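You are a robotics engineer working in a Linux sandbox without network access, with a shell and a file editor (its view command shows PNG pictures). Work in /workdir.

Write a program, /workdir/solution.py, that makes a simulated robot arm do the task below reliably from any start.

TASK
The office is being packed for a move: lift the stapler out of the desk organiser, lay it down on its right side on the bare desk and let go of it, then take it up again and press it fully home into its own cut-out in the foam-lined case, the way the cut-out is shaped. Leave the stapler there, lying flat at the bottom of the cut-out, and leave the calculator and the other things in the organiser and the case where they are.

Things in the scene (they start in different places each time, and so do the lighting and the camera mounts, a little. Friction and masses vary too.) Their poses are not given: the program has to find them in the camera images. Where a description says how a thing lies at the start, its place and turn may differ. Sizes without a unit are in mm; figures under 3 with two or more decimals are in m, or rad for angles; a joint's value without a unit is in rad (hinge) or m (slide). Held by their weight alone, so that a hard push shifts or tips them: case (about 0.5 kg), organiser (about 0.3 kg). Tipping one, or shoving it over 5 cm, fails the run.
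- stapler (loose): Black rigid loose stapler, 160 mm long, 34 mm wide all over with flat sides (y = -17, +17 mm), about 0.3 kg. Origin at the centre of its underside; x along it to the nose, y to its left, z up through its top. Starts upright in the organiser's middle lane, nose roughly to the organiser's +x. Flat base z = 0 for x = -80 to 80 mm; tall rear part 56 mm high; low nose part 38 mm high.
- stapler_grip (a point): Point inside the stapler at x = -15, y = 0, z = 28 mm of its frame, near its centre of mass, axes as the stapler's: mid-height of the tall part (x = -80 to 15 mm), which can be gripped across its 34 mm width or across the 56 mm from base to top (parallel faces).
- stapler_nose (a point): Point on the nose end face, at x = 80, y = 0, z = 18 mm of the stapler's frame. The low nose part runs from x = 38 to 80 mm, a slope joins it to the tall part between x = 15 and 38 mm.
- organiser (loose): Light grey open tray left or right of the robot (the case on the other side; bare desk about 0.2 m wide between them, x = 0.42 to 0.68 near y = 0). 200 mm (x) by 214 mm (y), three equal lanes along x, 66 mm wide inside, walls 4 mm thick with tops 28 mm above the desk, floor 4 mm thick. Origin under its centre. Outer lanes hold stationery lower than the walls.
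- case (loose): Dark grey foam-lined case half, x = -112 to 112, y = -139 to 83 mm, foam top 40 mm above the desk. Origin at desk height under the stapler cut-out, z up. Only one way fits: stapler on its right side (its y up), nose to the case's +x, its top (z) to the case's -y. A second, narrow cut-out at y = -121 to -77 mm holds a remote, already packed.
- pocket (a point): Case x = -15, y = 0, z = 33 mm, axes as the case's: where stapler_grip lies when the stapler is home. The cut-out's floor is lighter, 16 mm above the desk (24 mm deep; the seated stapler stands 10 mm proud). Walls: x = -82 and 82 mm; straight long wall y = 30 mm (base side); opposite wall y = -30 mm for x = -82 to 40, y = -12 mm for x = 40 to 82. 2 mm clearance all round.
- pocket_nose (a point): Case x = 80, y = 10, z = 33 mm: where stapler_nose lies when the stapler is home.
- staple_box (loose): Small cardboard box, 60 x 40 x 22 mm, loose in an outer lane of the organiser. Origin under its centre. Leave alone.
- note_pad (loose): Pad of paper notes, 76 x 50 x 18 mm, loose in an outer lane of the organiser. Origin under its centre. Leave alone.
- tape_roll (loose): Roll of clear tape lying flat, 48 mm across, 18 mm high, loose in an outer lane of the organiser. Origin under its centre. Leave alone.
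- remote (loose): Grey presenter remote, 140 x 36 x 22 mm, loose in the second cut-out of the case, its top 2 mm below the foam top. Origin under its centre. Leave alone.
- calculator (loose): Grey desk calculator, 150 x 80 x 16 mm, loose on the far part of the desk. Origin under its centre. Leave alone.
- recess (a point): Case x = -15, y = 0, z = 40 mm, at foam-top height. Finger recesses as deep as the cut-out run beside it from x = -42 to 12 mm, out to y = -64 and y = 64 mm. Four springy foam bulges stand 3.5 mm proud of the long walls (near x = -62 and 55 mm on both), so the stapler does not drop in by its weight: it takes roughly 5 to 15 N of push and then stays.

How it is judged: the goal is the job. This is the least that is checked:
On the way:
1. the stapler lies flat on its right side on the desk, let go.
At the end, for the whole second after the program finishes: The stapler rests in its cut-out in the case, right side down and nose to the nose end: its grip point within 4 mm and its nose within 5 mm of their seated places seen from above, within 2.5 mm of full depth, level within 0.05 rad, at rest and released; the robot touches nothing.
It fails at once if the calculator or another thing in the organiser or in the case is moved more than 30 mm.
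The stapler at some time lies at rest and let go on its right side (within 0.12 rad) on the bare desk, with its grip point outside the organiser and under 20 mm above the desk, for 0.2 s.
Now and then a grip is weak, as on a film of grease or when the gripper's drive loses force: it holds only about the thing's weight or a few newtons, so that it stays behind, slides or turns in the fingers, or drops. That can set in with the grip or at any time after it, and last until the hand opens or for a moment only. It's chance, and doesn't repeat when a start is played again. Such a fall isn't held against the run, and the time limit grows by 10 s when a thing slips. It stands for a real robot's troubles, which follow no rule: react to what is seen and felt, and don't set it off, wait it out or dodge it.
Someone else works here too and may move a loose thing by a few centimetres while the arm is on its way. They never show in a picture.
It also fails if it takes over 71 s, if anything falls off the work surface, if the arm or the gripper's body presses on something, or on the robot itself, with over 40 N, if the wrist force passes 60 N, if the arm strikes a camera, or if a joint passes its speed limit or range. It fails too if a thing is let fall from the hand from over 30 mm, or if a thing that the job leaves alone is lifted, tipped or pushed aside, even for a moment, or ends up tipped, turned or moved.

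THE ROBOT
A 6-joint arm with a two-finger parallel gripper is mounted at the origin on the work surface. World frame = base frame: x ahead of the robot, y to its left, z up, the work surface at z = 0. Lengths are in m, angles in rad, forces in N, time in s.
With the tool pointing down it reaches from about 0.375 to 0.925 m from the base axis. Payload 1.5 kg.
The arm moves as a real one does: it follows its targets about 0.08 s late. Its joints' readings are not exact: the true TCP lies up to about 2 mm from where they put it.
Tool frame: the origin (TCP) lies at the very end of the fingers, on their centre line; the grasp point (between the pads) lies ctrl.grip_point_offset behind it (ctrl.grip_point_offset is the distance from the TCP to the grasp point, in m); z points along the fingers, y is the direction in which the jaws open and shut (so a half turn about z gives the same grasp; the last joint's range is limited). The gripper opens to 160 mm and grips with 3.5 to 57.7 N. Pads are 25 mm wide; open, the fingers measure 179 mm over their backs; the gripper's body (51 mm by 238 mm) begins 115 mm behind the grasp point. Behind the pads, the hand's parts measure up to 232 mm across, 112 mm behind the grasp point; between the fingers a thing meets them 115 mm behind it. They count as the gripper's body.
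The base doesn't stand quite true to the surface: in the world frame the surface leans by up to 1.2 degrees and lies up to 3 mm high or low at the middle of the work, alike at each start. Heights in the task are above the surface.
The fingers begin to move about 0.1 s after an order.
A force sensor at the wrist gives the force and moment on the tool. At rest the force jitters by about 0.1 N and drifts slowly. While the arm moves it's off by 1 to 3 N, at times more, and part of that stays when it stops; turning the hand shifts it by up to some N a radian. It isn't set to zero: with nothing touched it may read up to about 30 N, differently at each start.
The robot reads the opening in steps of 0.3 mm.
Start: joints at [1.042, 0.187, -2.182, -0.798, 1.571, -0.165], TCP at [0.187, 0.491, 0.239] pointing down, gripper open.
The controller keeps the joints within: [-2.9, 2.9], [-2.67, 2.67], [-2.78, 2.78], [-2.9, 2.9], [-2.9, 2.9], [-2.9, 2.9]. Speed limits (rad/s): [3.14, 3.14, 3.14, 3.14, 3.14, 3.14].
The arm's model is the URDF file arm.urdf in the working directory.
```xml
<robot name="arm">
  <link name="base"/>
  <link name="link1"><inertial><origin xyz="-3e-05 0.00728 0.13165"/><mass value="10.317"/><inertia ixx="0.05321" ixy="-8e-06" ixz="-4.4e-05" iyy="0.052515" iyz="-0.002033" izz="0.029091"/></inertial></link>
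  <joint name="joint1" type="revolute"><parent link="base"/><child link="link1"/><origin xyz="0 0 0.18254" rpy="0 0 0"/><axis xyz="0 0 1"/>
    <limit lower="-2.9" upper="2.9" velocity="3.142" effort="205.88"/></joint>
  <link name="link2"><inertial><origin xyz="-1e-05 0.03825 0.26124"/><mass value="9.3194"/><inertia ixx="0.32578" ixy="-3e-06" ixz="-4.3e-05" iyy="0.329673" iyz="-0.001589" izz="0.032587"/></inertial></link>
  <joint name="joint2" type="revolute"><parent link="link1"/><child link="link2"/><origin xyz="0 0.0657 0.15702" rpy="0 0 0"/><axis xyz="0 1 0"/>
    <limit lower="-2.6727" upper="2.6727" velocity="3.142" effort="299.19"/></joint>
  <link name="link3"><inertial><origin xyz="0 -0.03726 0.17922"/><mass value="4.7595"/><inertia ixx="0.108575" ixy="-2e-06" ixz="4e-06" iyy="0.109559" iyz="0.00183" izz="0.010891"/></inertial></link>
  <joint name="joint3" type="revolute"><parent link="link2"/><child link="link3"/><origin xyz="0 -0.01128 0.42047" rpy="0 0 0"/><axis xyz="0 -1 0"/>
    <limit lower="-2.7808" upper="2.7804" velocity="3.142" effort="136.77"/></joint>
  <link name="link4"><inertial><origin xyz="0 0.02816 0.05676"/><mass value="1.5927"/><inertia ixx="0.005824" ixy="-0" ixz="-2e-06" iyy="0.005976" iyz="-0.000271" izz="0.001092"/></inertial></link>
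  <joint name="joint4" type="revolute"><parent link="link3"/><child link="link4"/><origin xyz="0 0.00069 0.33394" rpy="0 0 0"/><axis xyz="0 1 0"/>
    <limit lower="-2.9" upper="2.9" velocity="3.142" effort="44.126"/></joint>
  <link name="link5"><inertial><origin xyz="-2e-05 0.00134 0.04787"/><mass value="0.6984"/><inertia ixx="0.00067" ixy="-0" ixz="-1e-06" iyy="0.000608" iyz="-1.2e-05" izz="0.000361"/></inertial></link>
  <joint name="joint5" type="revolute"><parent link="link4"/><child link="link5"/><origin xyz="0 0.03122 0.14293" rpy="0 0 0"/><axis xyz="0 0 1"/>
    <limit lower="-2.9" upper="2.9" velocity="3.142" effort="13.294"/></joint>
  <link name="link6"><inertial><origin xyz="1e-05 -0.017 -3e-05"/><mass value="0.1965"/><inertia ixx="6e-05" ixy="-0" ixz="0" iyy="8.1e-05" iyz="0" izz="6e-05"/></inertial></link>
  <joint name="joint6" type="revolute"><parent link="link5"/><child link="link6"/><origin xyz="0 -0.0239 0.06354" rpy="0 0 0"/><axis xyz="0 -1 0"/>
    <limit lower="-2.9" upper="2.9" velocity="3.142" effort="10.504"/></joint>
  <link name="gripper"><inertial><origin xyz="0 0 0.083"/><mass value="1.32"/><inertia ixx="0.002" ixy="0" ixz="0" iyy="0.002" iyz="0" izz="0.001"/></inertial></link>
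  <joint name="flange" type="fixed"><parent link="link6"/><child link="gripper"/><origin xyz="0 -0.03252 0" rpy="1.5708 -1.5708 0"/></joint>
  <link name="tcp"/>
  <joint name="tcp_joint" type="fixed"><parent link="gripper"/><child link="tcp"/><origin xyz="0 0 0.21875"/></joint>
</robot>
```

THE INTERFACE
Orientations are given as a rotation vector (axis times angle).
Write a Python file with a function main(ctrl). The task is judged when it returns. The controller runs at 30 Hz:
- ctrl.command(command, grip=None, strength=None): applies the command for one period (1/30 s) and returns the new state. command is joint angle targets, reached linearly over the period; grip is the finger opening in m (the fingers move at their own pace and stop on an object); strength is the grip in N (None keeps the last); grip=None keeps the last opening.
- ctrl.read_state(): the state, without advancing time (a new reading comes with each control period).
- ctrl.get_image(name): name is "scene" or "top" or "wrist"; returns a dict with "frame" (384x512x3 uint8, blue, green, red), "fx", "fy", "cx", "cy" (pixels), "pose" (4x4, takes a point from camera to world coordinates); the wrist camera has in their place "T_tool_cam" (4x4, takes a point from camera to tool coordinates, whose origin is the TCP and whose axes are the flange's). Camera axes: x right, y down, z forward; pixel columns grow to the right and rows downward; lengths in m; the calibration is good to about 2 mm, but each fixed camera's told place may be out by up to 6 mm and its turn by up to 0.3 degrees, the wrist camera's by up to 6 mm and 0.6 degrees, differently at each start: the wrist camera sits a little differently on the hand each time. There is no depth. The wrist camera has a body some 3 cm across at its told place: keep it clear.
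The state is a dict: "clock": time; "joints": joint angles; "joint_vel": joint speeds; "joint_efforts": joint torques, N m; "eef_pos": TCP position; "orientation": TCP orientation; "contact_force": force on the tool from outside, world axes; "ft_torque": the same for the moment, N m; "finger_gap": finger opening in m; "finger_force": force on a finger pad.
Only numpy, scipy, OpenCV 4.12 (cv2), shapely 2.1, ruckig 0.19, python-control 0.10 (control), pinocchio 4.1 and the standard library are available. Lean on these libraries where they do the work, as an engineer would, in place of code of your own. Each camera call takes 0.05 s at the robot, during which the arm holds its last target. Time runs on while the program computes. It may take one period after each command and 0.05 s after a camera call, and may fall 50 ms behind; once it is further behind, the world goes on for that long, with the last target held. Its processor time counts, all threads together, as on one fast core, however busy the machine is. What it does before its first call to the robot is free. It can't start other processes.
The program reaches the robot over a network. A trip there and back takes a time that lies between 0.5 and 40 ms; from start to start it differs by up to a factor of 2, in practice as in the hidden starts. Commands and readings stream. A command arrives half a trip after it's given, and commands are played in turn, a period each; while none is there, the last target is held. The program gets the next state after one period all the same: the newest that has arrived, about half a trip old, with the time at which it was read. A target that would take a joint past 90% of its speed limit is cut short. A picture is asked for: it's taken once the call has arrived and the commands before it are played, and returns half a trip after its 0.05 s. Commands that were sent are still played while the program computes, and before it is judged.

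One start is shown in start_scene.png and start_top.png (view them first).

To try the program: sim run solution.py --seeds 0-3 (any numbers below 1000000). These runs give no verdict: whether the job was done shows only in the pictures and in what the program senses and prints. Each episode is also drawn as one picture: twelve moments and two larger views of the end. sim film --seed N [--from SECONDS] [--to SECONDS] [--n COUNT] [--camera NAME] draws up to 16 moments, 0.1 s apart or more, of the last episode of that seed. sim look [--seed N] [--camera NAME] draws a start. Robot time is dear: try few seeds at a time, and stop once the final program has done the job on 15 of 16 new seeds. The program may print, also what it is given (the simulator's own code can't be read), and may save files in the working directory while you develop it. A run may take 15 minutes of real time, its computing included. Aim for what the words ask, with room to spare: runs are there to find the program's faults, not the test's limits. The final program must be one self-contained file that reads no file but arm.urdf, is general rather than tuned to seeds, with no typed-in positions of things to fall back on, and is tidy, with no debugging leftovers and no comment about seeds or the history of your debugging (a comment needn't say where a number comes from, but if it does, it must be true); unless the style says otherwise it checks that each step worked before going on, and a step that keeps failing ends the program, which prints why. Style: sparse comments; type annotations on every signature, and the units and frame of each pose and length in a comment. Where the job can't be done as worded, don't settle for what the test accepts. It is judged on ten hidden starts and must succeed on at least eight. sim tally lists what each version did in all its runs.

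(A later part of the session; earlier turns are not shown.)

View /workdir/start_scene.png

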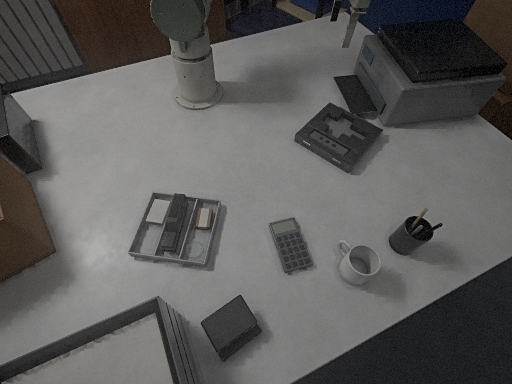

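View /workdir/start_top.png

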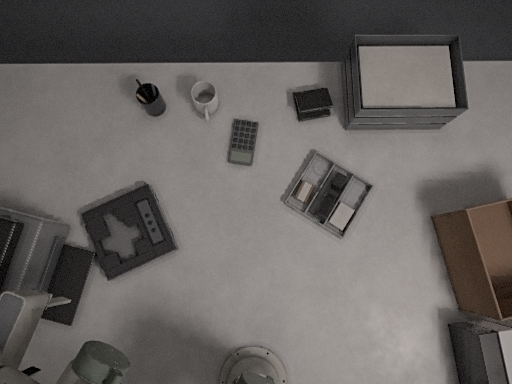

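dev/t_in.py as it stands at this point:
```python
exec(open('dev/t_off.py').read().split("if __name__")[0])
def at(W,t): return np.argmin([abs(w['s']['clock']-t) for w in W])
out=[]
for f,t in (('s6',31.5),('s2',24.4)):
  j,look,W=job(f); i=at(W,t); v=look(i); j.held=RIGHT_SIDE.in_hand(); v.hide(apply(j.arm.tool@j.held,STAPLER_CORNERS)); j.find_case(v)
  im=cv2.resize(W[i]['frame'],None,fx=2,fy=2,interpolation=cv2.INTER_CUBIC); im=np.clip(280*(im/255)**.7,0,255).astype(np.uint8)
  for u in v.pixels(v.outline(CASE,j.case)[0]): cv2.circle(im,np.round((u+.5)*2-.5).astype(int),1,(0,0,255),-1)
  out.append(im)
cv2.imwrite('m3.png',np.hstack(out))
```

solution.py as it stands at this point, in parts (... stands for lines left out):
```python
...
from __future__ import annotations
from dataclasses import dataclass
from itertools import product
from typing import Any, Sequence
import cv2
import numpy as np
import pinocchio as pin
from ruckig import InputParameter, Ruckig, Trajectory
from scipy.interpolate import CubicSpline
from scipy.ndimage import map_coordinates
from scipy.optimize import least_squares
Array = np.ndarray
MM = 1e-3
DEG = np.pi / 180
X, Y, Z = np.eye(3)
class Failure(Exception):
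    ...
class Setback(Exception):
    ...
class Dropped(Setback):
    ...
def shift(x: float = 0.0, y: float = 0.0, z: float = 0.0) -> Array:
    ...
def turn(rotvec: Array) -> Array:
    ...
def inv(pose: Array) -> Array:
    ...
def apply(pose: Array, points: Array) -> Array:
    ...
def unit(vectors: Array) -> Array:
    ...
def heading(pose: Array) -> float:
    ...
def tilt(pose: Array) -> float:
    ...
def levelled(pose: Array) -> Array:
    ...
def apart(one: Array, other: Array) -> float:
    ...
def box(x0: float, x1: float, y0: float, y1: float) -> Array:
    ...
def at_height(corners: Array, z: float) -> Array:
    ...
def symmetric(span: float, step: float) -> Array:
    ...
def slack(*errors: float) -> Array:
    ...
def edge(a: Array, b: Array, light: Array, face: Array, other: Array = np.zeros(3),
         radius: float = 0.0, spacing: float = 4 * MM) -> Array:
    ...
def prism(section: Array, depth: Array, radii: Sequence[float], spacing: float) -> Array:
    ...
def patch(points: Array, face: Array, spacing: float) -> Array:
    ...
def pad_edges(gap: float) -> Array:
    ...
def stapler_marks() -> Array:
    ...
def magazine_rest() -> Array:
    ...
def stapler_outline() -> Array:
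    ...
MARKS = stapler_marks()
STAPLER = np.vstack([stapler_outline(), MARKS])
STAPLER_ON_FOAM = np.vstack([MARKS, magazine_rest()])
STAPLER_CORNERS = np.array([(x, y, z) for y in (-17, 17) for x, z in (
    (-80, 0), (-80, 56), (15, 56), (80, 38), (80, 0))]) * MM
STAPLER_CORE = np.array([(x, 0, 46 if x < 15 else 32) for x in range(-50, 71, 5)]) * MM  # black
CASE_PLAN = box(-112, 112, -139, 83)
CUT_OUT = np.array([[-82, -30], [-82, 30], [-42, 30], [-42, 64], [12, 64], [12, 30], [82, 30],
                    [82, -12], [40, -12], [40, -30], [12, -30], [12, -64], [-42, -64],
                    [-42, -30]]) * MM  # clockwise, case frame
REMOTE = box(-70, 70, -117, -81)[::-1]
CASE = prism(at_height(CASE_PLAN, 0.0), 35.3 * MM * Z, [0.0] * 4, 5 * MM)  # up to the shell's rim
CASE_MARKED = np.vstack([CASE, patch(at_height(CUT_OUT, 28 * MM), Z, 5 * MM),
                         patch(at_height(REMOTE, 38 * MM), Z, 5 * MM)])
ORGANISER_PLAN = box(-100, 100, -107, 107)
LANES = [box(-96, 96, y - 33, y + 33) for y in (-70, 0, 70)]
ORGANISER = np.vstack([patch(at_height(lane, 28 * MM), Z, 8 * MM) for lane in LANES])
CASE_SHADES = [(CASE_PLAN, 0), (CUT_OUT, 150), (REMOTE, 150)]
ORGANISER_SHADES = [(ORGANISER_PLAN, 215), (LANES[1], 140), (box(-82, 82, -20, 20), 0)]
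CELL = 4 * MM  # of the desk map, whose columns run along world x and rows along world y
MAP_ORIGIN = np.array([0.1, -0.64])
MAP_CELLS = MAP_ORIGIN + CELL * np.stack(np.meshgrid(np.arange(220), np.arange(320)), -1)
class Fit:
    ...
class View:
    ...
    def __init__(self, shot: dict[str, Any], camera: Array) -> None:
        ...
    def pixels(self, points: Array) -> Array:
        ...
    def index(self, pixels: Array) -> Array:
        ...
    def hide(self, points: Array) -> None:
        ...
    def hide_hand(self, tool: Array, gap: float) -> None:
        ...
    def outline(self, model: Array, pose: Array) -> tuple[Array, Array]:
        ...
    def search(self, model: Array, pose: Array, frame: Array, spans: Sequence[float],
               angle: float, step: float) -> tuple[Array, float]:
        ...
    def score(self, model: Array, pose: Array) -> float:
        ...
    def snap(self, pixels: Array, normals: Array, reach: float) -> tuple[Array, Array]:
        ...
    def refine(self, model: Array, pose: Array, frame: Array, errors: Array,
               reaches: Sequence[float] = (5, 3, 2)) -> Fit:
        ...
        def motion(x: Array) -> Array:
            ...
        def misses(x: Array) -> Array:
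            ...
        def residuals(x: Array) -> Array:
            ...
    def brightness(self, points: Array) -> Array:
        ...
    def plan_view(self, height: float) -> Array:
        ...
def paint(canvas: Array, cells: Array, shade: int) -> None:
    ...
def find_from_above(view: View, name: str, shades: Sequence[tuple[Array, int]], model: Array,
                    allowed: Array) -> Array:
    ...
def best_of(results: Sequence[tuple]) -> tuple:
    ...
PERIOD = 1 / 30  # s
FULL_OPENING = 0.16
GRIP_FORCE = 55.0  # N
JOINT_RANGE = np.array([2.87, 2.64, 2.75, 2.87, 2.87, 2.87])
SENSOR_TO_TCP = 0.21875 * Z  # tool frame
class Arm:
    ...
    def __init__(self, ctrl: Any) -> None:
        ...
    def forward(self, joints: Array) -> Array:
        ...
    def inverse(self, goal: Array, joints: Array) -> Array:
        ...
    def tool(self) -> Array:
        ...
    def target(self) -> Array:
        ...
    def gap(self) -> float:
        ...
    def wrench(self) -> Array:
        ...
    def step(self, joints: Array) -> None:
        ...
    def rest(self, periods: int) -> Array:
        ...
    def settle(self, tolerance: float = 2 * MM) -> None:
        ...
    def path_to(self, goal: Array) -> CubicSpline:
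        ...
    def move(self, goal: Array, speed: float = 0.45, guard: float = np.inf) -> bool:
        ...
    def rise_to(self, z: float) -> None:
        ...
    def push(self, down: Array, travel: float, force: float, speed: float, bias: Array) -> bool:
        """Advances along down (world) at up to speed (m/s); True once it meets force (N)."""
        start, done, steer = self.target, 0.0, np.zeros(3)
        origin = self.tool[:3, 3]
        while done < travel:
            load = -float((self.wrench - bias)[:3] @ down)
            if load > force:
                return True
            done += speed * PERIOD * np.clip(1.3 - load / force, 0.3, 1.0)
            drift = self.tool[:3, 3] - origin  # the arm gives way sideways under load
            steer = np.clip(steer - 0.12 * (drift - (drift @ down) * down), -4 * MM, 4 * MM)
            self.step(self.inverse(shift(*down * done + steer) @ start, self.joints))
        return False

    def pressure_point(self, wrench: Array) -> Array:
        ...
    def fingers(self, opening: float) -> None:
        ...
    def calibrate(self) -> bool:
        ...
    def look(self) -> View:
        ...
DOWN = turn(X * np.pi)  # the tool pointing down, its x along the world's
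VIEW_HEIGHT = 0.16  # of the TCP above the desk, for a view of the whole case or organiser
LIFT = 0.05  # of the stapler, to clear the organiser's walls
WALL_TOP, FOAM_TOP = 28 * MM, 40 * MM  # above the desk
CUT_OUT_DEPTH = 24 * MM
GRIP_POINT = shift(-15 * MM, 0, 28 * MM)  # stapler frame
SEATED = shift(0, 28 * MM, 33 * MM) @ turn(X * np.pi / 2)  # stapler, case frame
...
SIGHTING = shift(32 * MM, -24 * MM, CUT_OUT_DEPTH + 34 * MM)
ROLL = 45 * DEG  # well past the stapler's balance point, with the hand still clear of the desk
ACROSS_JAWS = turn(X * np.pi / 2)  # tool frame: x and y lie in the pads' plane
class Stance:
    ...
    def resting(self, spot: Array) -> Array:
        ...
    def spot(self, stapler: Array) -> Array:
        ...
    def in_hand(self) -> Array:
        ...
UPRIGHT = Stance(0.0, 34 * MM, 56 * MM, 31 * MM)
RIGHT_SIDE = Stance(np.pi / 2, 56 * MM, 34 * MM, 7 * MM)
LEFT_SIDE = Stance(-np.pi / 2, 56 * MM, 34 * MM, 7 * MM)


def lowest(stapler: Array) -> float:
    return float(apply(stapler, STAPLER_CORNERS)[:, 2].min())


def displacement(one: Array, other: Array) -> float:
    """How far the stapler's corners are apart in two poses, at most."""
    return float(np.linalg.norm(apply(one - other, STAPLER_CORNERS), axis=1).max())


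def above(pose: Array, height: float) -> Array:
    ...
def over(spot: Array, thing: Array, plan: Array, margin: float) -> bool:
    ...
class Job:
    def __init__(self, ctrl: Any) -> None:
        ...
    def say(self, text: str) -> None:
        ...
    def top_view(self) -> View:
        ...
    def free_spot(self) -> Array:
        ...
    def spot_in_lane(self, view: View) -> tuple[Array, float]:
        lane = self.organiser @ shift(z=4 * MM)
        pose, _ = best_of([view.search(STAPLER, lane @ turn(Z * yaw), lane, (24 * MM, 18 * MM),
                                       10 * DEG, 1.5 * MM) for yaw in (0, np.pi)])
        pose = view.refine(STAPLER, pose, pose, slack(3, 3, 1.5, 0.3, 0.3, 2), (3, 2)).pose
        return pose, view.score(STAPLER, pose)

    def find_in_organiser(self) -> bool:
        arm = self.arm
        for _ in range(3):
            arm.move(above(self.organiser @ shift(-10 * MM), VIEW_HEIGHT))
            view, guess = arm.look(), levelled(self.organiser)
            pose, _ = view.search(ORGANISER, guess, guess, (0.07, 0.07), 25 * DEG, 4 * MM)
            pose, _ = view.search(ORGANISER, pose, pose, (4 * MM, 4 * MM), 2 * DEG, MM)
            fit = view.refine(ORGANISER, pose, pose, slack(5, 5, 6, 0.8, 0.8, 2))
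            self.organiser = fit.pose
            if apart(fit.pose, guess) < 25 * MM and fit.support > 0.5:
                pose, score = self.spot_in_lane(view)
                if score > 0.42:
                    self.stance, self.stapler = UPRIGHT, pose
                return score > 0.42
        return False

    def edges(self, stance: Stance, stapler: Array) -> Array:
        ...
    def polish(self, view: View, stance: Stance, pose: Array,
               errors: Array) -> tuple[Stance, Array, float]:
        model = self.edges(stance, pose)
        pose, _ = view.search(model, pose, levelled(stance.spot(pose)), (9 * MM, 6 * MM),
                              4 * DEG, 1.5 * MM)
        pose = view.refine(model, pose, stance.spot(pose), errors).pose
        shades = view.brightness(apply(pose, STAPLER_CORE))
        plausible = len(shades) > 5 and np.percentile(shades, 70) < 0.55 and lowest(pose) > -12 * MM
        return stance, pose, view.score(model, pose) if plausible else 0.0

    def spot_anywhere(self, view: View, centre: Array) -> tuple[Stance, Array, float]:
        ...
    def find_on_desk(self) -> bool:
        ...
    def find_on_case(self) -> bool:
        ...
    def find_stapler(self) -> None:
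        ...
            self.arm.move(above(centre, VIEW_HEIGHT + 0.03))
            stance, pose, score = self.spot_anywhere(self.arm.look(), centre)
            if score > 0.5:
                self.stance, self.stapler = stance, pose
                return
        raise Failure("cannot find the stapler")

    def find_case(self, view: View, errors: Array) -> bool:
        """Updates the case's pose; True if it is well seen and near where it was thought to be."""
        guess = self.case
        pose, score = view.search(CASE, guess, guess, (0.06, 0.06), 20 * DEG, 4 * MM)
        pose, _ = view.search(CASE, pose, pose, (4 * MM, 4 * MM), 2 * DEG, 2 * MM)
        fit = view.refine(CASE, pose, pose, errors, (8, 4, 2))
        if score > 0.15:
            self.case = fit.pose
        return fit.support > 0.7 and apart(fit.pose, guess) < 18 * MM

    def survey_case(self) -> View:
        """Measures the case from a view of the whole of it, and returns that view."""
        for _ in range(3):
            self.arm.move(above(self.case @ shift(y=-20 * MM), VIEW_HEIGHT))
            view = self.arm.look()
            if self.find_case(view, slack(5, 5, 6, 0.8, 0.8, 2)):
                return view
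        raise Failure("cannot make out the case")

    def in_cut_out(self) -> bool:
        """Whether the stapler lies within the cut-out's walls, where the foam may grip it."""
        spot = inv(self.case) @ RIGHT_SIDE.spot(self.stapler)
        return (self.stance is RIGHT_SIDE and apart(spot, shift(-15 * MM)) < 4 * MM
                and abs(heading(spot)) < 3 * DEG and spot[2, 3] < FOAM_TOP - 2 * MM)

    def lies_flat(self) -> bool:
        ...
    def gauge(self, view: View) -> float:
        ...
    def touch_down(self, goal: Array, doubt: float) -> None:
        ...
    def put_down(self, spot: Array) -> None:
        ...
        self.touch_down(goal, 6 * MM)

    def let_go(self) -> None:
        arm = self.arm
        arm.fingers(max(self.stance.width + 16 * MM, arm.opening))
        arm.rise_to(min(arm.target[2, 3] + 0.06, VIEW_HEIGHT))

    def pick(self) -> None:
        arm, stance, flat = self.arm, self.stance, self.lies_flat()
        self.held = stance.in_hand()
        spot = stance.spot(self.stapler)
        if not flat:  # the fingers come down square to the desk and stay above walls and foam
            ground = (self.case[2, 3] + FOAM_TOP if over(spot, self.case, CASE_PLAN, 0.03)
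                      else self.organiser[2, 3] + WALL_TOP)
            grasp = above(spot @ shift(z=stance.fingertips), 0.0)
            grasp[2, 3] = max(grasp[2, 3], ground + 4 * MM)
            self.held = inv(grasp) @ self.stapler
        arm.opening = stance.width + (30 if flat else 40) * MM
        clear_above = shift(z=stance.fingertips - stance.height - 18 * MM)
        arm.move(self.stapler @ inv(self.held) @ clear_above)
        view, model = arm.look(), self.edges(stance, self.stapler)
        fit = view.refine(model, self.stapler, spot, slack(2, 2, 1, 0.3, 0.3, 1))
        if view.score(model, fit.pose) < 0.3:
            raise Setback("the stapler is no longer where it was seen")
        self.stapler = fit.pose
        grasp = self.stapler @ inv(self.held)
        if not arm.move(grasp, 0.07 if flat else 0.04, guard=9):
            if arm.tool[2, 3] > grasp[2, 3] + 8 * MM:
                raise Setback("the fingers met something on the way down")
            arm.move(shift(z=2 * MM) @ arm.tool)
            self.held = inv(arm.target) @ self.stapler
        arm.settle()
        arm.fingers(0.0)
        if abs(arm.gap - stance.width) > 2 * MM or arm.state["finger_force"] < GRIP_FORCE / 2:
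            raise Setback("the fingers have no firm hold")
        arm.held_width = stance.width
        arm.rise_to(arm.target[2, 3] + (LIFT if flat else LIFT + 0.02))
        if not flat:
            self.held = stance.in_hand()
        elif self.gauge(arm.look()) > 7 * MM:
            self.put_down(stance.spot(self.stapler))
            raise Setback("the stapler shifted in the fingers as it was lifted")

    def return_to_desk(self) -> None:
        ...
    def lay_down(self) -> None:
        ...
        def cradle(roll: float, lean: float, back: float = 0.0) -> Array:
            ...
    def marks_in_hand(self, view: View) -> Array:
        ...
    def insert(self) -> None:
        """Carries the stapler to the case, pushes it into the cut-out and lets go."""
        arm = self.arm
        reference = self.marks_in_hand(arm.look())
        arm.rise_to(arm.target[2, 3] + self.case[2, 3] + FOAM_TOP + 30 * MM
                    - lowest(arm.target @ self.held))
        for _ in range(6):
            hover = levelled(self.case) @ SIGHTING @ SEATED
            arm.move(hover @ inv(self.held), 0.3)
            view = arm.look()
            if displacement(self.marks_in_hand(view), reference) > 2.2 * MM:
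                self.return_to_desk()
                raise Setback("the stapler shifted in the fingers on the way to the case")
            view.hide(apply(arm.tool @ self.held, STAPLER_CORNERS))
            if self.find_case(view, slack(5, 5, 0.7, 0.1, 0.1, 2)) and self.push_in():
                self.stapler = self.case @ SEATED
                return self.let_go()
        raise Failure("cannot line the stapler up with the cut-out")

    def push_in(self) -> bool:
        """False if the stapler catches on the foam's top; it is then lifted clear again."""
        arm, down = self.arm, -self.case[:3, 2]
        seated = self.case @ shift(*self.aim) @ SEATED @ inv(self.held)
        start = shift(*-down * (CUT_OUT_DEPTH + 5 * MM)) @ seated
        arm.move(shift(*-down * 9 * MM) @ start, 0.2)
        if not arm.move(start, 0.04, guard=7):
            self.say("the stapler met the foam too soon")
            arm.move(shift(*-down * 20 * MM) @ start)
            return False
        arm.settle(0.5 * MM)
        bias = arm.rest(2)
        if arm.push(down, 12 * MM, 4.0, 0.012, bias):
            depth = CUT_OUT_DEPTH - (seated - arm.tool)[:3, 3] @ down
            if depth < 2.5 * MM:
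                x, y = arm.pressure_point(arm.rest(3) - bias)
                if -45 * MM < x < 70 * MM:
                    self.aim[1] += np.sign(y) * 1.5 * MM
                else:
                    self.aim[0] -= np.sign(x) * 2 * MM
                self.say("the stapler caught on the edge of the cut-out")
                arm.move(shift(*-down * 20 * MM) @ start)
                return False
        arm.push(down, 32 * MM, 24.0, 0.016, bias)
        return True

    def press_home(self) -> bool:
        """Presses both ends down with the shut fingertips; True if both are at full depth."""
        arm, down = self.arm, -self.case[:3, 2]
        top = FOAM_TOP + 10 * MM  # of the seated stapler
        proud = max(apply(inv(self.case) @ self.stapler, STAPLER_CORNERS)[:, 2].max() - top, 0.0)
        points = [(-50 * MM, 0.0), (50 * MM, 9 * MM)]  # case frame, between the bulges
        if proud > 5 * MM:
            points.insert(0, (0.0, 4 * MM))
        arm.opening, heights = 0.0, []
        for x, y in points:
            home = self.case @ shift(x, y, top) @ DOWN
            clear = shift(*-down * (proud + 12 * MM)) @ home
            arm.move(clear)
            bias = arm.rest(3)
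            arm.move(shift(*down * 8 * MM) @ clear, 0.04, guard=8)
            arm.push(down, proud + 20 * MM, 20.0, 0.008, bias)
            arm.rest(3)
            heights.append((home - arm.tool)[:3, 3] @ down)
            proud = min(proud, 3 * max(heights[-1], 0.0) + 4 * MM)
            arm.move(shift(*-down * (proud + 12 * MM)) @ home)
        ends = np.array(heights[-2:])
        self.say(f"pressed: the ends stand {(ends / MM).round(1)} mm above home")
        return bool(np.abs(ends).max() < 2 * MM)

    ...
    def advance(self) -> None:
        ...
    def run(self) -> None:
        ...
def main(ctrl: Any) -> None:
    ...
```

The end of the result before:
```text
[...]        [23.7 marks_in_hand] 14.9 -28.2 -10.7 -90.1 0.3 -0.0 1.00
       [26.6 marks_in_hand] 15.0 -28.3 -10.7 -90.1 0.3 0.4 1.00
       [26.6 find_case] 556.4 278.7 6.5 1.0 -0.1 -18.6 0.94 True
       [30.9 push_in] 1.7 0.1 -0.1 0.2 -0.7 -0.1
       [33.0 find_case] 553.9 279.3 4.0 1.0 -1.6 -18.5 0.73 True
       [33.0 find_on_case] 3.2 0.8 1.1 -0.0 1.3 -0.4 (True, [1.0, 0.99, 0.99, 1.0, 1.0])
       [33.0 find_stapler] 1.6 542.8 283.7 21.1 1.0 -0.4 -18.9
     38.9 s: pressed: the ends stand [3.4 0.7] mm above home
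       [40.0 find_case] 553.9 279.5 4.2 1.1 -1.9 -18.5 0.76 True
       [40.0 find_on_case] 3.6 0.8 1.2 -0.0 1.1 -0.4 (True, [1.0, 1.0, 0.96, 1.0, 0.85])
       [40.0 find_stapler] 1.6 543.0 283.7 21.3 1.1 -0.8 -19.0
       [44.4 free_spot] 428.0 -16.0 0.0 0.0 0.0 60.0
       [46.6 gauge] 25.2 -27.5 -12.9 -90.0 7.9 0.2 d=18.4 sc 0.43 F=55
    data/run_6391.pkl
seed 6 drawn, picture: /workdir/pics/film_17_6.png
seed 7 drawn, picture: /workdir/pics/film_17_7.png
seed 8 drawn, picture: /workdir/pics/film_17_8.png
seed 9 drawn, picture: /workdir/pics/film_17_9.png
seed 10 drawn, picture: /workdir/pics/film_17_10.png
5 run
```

```bash
cd /workdir; cp data/run_6391.pkl data/s10.pkl; cp data/run_9920.pkl data/s9.pkl; cat > dev/t_in.py <<'E'
exec(open('dev/t_off.py').read().split("if __name__")[0])
import matplotlib; matplotlib.use('Agg'); import matplotlib.pyplot as p
def at(W,t): return np.argmin([abs(w['s']['clock']-t) for w in W])
f,a=p.subplots(4,2,figsize=(20,13))
for k,(n,t0,c) in enumerate((('run_7957',25.5,(432.9,-189.9,-.4,.8,-.4,-14.6)),('run_50',27.5,(567.9,259.3,6.3,.5,-.8,14.4)),('s9',26,(608.7,-191.1,.6,.5,-1,13.9)),('s10',27.3,(556.4,278.7,6.5,1,-.1,-18.6)))):
    tr=[x for x in pickle.load(open(f'data/{n}.pkl','rb'))['tr'] if t0<x[2]['clock']<t0+12]; C_=shift(*np.array(c[:3])*MM); C_[:3,:3]=Rotation.from_euler('xyz',c[3:],degrees=True).as_matrix()
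    t=[x[2]['clock'] for x in tr]; P=apply(inv(C_),np.array([x[2]['eef_pos'] for x in tr]))/MM; Q=apply(inv(C_),np.array([fk(x[0])[:3,3] for x in tr]))/MM; F=np.array([x[2]['contact_force'] for x in tr]); F=(F-F[15])@C_[:3,:3]
    a[k,0].plot(t,F); a[k,0].grid(); a[k,1].plot(t,P[:,0]+15,'C0',t,P[:,1],'C1',t,(P[:,2]-22.6)/3,'C2',t,Q[:,0]+15,'C0:',t,Q[:,1],'C1:',t,(Q[:,2]-22.6)/3,'C2:'); a[k,1].set_xlim(t0,t0+4.5); a[k,1].set_ylim(-6,12); a[k,1].grid()
p.tight_layout(); p.savefig('m2.png',dpi=90)
out=[]
for f,t in (('s10',33),('s9',5.2)):
  j,look,W=job(f); i=at(W,t); v=look(i)
  if f=='s10': j.case=shift(.5539,.2793,.004)@turn(Z*-18.5*DEG)@turn(Y*-1.6*DEG)@turn(X*DEG); m,T=CASE,j.case
  else: j.find_in_organiser(); m,T=STAPLER,j.stapler
  im=cv2.resize(W[i]['frame'],None,fx=2,fy=2,interpolation=cv2.INTER_CUBIC); im=np.clip(280*(im/255)**.7,0,255).astype(np.uint8)
  for u in v.pixels(v.outline(m,T)[0])[::2]: cv2.circle(im,np.round((u+.5)*2-.5).astype(int),1,(0,0,255),-1)
  out.append(im)
cv2.imwrite('m3.png',np.hstack(out))
E
python3 dev/t_in.py
```

View /workdir/m2.png

View /workdir/m3.png

```text
   [0.0 calibrate] 70.5 3.2 -201.4 -12.2 0.2 90.3 1.00
   [0.0 calibrate] 67.5 -2.9 -196.6 -12.4 -0.0 90.0 1.00
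   [0.0 spot_in_lane] 527.5 199.0 8.5 0.7 -0.6 27.0 | 0.49 | org 528.8 200.4 4.3 0.6 -0.8 30.8
```

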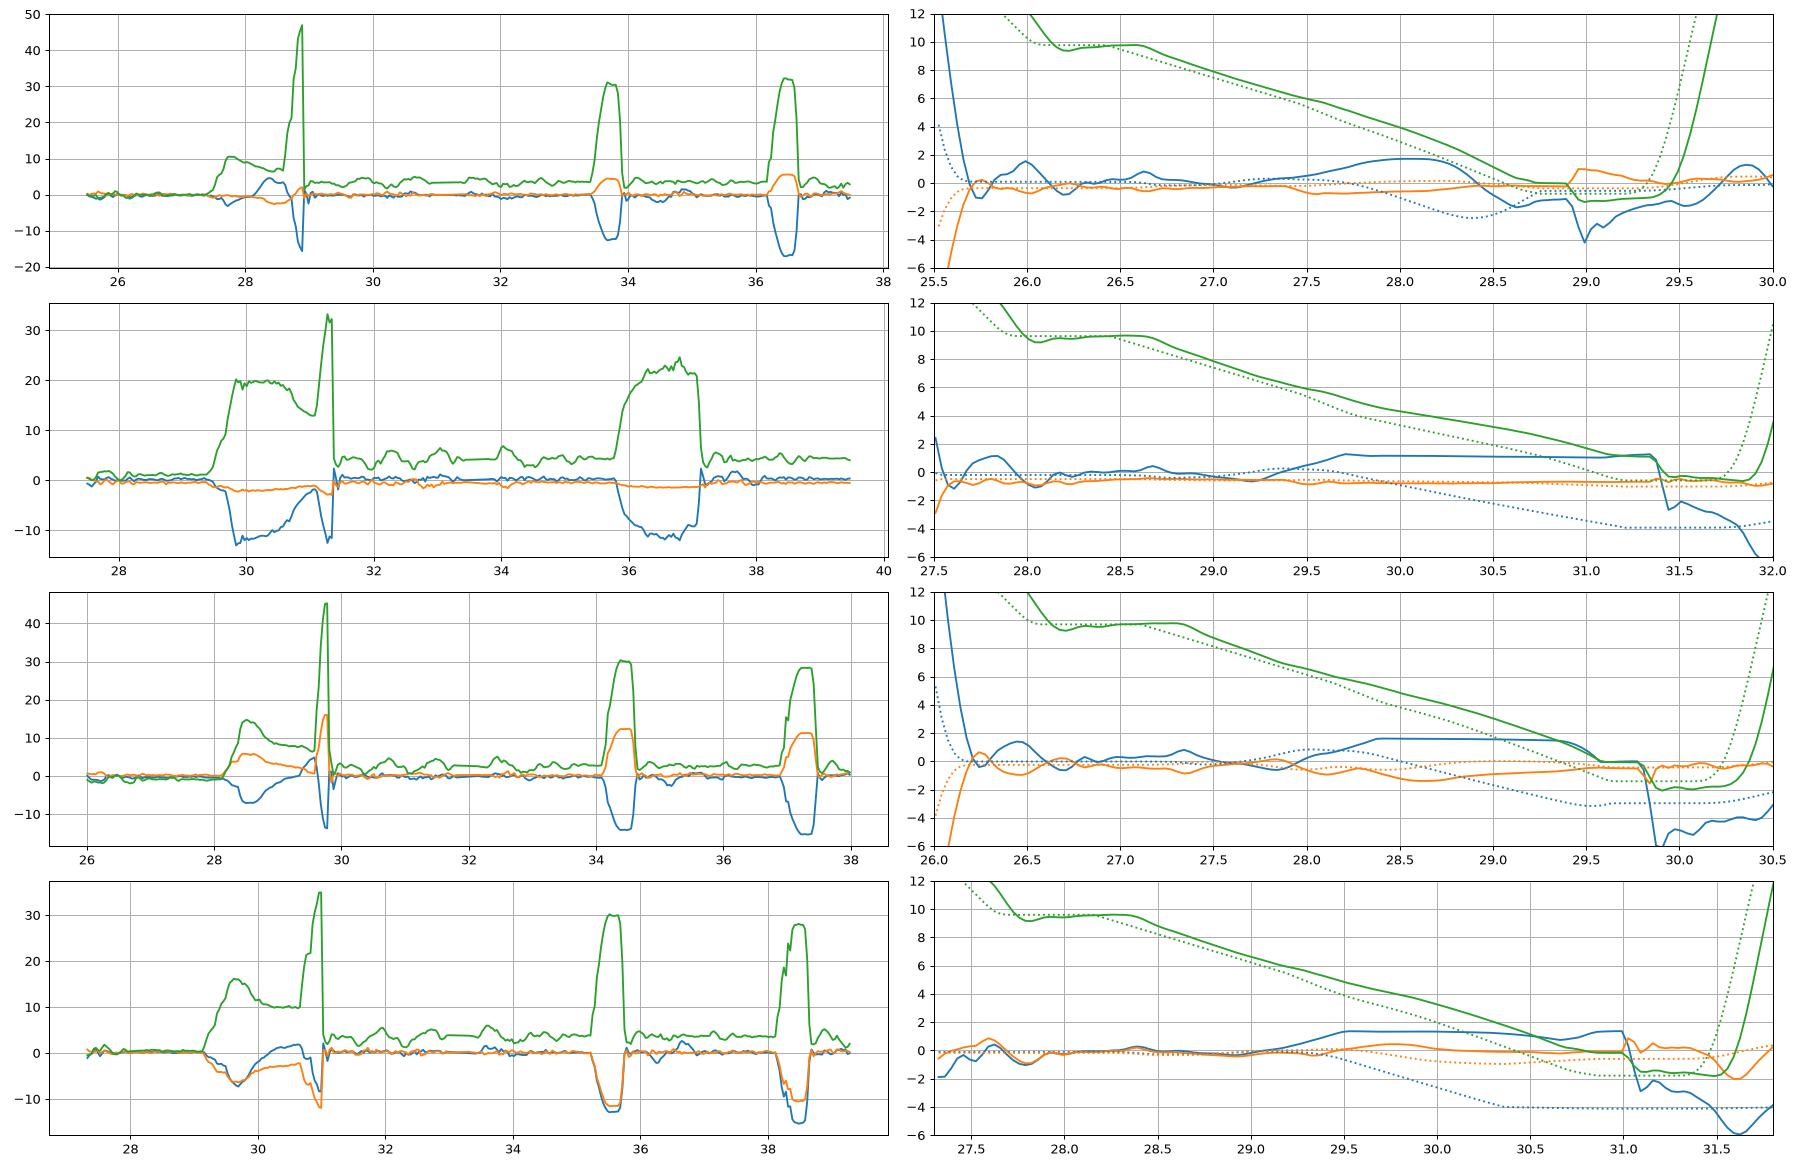

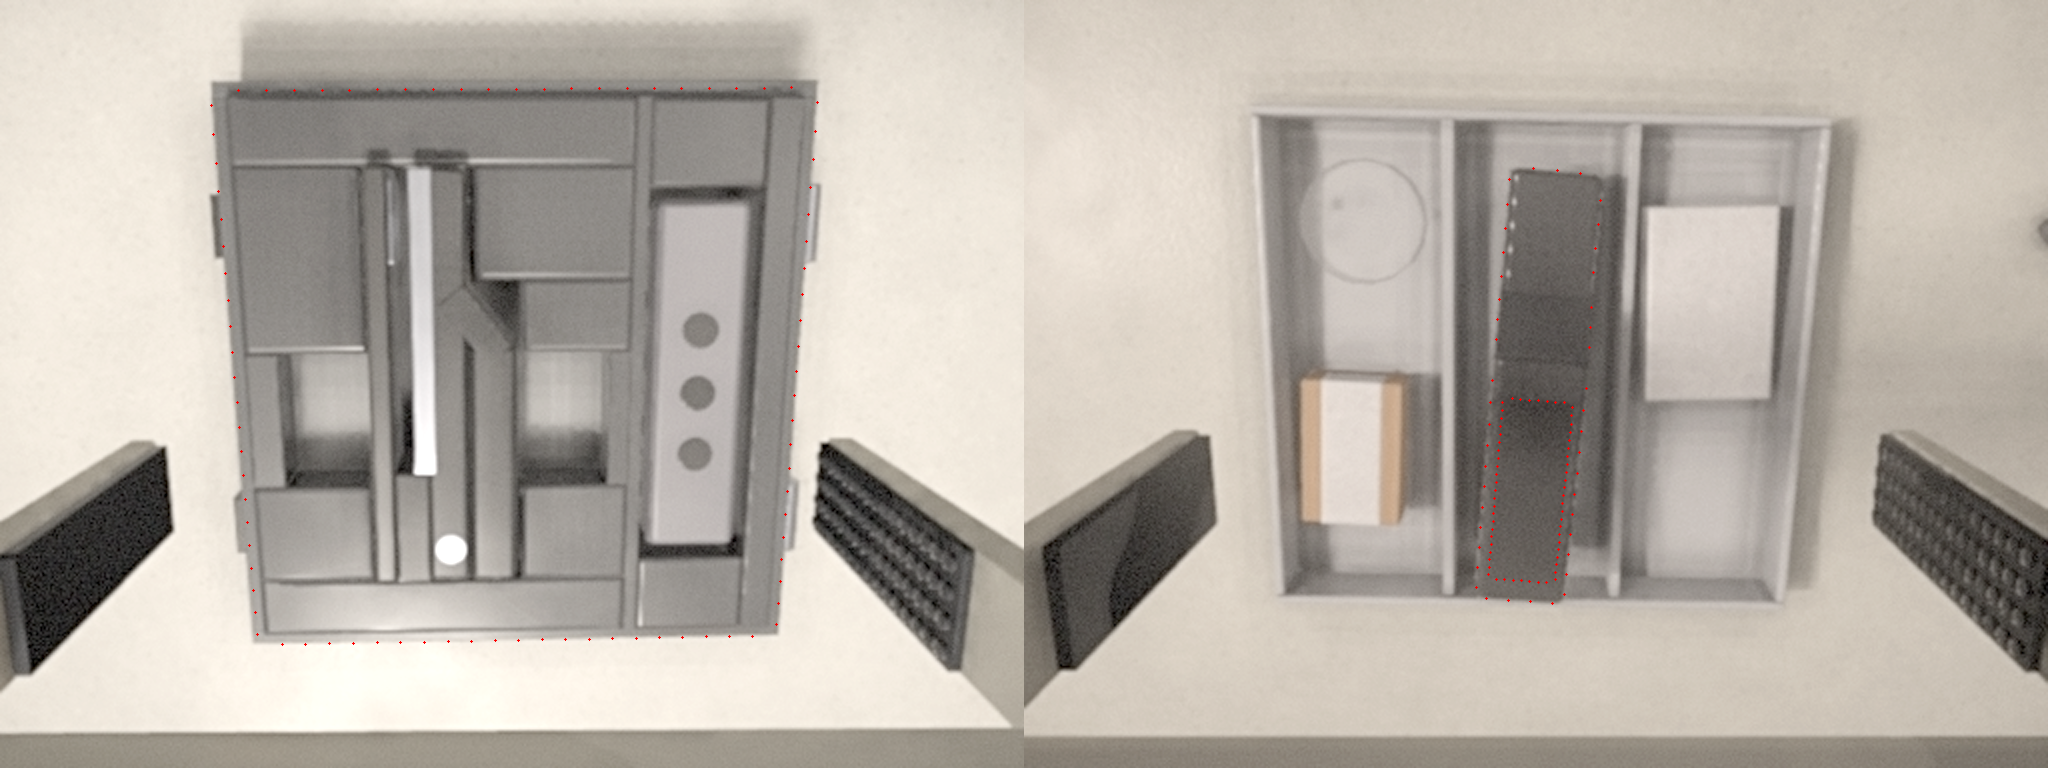

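```bash
cd /workdir; python3 - <<'E'
exec(open('dev/ed.py').read())
between('    def find_case(','    def survey_case(','''    def find_case(self, view: View, rises: Sequence[float], errors: Array) -> bool:
        """Updates the case's pose; True if it is well seen and near where it was thought to be."""
        guess = self.case
        rough, score = view.search(CASE, guess, guess, (0.06, 0.06), 20 * DEG, 4 * MM)
        starts = [guess]
        for rise in rises:
            pose, _ = view.search(CASE, shift(z=rise) @ rough, rough, (6 * MM, 6 * MM), 2.5 * DEG, MM)
            starts += [pose @ shift(4 * MM), pose]  # the groove behind the rim can pass for its edge
        fits = [view.refine(CASE, pose, pose, errors, (3, 2)) for pose in starts]
        fit, _ = best_of([(fit, fit.support + 0.04 * (fit is fits[0])) for fit in fits])
        if score > 0.15:
            self.case = fit.pose
        return fit.support > 0.75 and apart(fit.pose, guess) < 18 * MM

''')
rep("self.find_case(view, slack(5, 5, 6, 0.8, 0.8, 2))","self.find_case(view, symmetric(8 * MM, 4 * MM), slack(3, 3, 3, 0.8, 0.8, 1))")
rep("self.find_case(view, slack(5, 5, 0.7, 0.1, 0.1, 2))","self.find_case(view, [0.0], slack(3, 3, 0.7, 0.1, 0.1, 1))")
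rep('''        return (self.stance is RIGHT_SIDE and apart(spot, shift(-15 * MM)) < 4 * MM
                and abs(heading(spot)) < 3 * DEG and spot[2, 3] < FOAM_TOP - 2 * MM)
''','''        off, sunk = apart(spot, shift(-15 * MM)), FOAM_TOP - spot[2, 3]
        lined_up = off < 3.5 * MM and abs(heading(spot)) < 3 * DEG and sunk > 0
        deep = off < 10 * MM and tilt(spot) < 6 * DEG and sunk > 15 * MM
        return self.stance is RIGHT_SIDE and (lined_up or deep)
''')
rep('''        shades = view.brightness(apply(pose, STAPLER_CORE))
        plausible = len(shades) > 5 and np.percentile(shades, 70) < 0.55 and lowest(pose) > -12 * MM
        return stance, pose, view.score(model, pose) if plausible else 0.0
''','''        return stance, pose, belief(view, model, pose)
''')
rep('''def displacement(''','''def belief(view: View, model: Array, stapler: Array) -> float:
    """The edge score of a pose, or zero if the picture is not black there or it is underground."""
    shades = view.brightness(apply(stapler, STAPLER_CORE))
    black = len(shades) > 5 and np.percentile(shades, 70) < 0.6
    return view.score(model, stapler) if black and lowest(stapler) > -12 * MM else 0.0


def displacement(''')
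rep("        return pose, view.score(STAPLER, pose)\n","        return pose, belief(view, STAPLER, pose)\n")
rep("score > 0.42","score > 0.33",2)
between('''        clear_above = shift(''','''        grasp = self.stapler @ inv(self.held)''','''        self.approach()
''')
rep('''    def pick(self)''','''    def approach(self) -> None:
        """Brings the open fingers just over the stapler and makes sure that it is still there."""
        arm, stance = self.arm, self.stance
        clear_above = shift(z=stance.fingertips - stance.height - 18 * MM)
        arm.move(self.stapler @ inv(self.held) @ clear_above)
        view, model = arm.look(), self.edges(stance, self.stapler)
        spot = stance.spot(self.stapler)
        self.stapler = view.refine(model, self.stapler, spot, slack(2, 2, 1, 0.3, 0.3, 1)).pose
        other, _ = view.search(model, self.stapler, spot, (0.03, 0.02), 8 * DEG, 2 * MM)
        score = belief(view, model, self.stapler)
        if score < 0.2 or belief(view, model, other) > score + 0.1:
            raise Setback("the stapler is no longer where it was seen")

    def pick(self)''')
rep('''            load = -float((self.wrench - bias)[:3] @ down)
''','''            felt = (self.wrench - bias)[:3]
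            load = -float(felt @ down)
''')
rep('''            drift = self.tool[:3, 3] - origin  # the arm gives way sideways under load
            steer = np.clip(steer - 0.12 * (drift - (drift @ down) * down), -4 * MM, 4 * MM)
''','''            # The arm gives way sideways under load: steer against the drift and with side forces.
            nudge = 0.1 * (origin - self.tool[:3, 3]) + 0.03 * MM * (felt - felt.clip(-1.5, 1.5))
            steer = np.clip(steer + nudge - (nudge @ down) * down, -4 * MM, 4 * MM)
''')
rep('''        arm.push(down, 32 * MM, 24.0, 0.016, bias)
''','''        if not arm.push(down, (seated - arm.target)[:3, 3] @ down - MM, 24.0, 0.016, bias):
            arm.push(down, 10 * MM, 22.0, 0.006, bias)
''')
rep("20.0, 0.008, bias","22.0, 0.008, bias")
save()
E
cat > dev/t_in.py <<'E'
exec(open('dev/t_off.py').read().split("if __name__")[0])
def at(W,t): return np.argmin([abs(w['s']['clock']-t) for w in W])
for f,ts,th in (('s10',(2.5,33,40),26.6),('s9',(3.4,31.8),25.4),('run_50',(2.5,33.4),26.8),('run_7957',(3.1,31),24.9)):
  j,look,W=job(f); c0=j.case
  for t in ts: j.case=c0; look(at(W,t)); t=time.time(); j.survey_case()
  print(time.time()-t); c1=j.case
  for d in (np.eye(4),shift(.02,.01)@turn(Z*.1),shift(-.023,.004)):
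    j.case=c1@d; v=look(at(W,th)); v.hide(apply(j.arm.tool@RIGHT_SIDE.in_hand(),STAPLER_CORNERS)); j.find_case(v,[0.],slack(3,3,.7,.1,.1,1))
  look(2); j.find_in_organiser(); v=look(3); j.held=UPRIGHT.in_hand(); j.approach(); print(CUR['sc'][-2:])
E
python3 dev/t_in.py
```

```text
   [0.0 calibrate] 70.5 3.2 -201.4 -12.2 0.2 90.3 1.00
   [0.0 find_case] 556.5 279.3 6.6 1.1 -0.1 -18.6 0.94 True
   [0.0 find_case] 556.5 278.8 6.3 1.1 0.1 -18.7 0.93 True
   [0.0 find_case] 556.4 278.9 6.4 1.1 0.0 -18.6 0.94 True
0.16316914558410645
   [0.0 find_case] 556.4 278.7 6.6 1.1 -0.0 -18.7 0.93 True
   [0.0 find_case] 556.4 278.7 6.6 1.1 -0.0 -18.7 0.91 False
   [0.0 find_case] 556.4 278.7 6.6 1.1 -0.0 -18.7 0.93 False
   [0.0 spot_in_lane] 458.9 -365.3 0.4 0.5 -0.6 21.8 | 0.85 | org 450.5 -373.6 -3.8 0.6 -0.7 21.2
[0.86, 0.86]
   [0.0 calibrate] 67.5 -2.9 -196.6 -12.4 -0.0 90.0 1.00
   [0.0 find_case] 609.6 -190.9 0.6 0.5 -1.0 13.9 0.74 True
   [0.0 find_case] 609.3 -191.2 0.3 0.5 -1.1 13.8 0.83 True
0.14525961875915527
   [0.0 find_case] 608.7 -191.1 0.5 0.5 -1.0 13.9 0.93 True
   [0.0 find_case] 608.7 -191.1 0.5 0.5 -1.0 13.9 0.93 False
   [0.0 find_case] 608.7 -191.1 0.5 0.5 -1.0 13.9 0.93 False
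   [0.0 spot_in_lane] 527.5 199.0 8.5 0.7 -0.6 27.0 | 0.49 | org 528.8 200.4 4.3 0.6 -0.8 30.8
[0.5, 0.5]
   [0.0 calibrate] 68.6 1.6 -197.1 -12.2 -0.2 89.7 1.00
   [0.0 find_case] 568.1 259.6 6.4 0.5 -0.8 14.5 0.94 True
   [0.0 find_case] 567.9 259.2 5.9 0.5 -0.8 14.4 0.94 True
0.1503310203552246
   [0.0 find_case] 567.9 259.3 6.2 0.5 -0.7 14.4 0.93 True
   [0.0 find_case] 567.9 259.3 6.2 0.5 -0.7 14.4 0.93 False
   [0.0 find_case] 567.9 259.3 6.2 0.5 -0.7 14.4 0.93 False
   [0.0 spot_in_lane] 572.5 -296.7 1.9 0.7 -0.1 -7.4 | 0.73 | org 573.1 -292.5 -1.9 0.6 -0.2 -5.1
[0.76, 0.76]
   [0.0 calibrate] 66.8 1.2 -197.3 -12.0 0.0 90.3 1.00
   [0.0 find_case] 432.9 -190.3 -0.8 0.8 -0.4 -14.6 0.64 True
   [0.0 find_case] 432.9 -190.6 -0.8 0.7 -0.5 -14.6 0.70 True
0.15727543830871582
   [0.0 find_case] 432.9 -189.9 -0.5 0.7 -0.4 -14.6 0.94 True
   [0.0 find_case] 432.9 -189.9 -0.5 0.7 -0.4 -14.6 0.94 False
   [0.0 find_case] 432.9 -189.9 -0.5 0.7 -0.4 -14.6 0.94 False
   [0.0 spot_in_lane] 448.1 284.6 8.7 0.7 -0.3 10.9 | 0.85 | org 449.1 288.0 4.8 0.7 -0.3 12.9
[0.87, 0.87]
```

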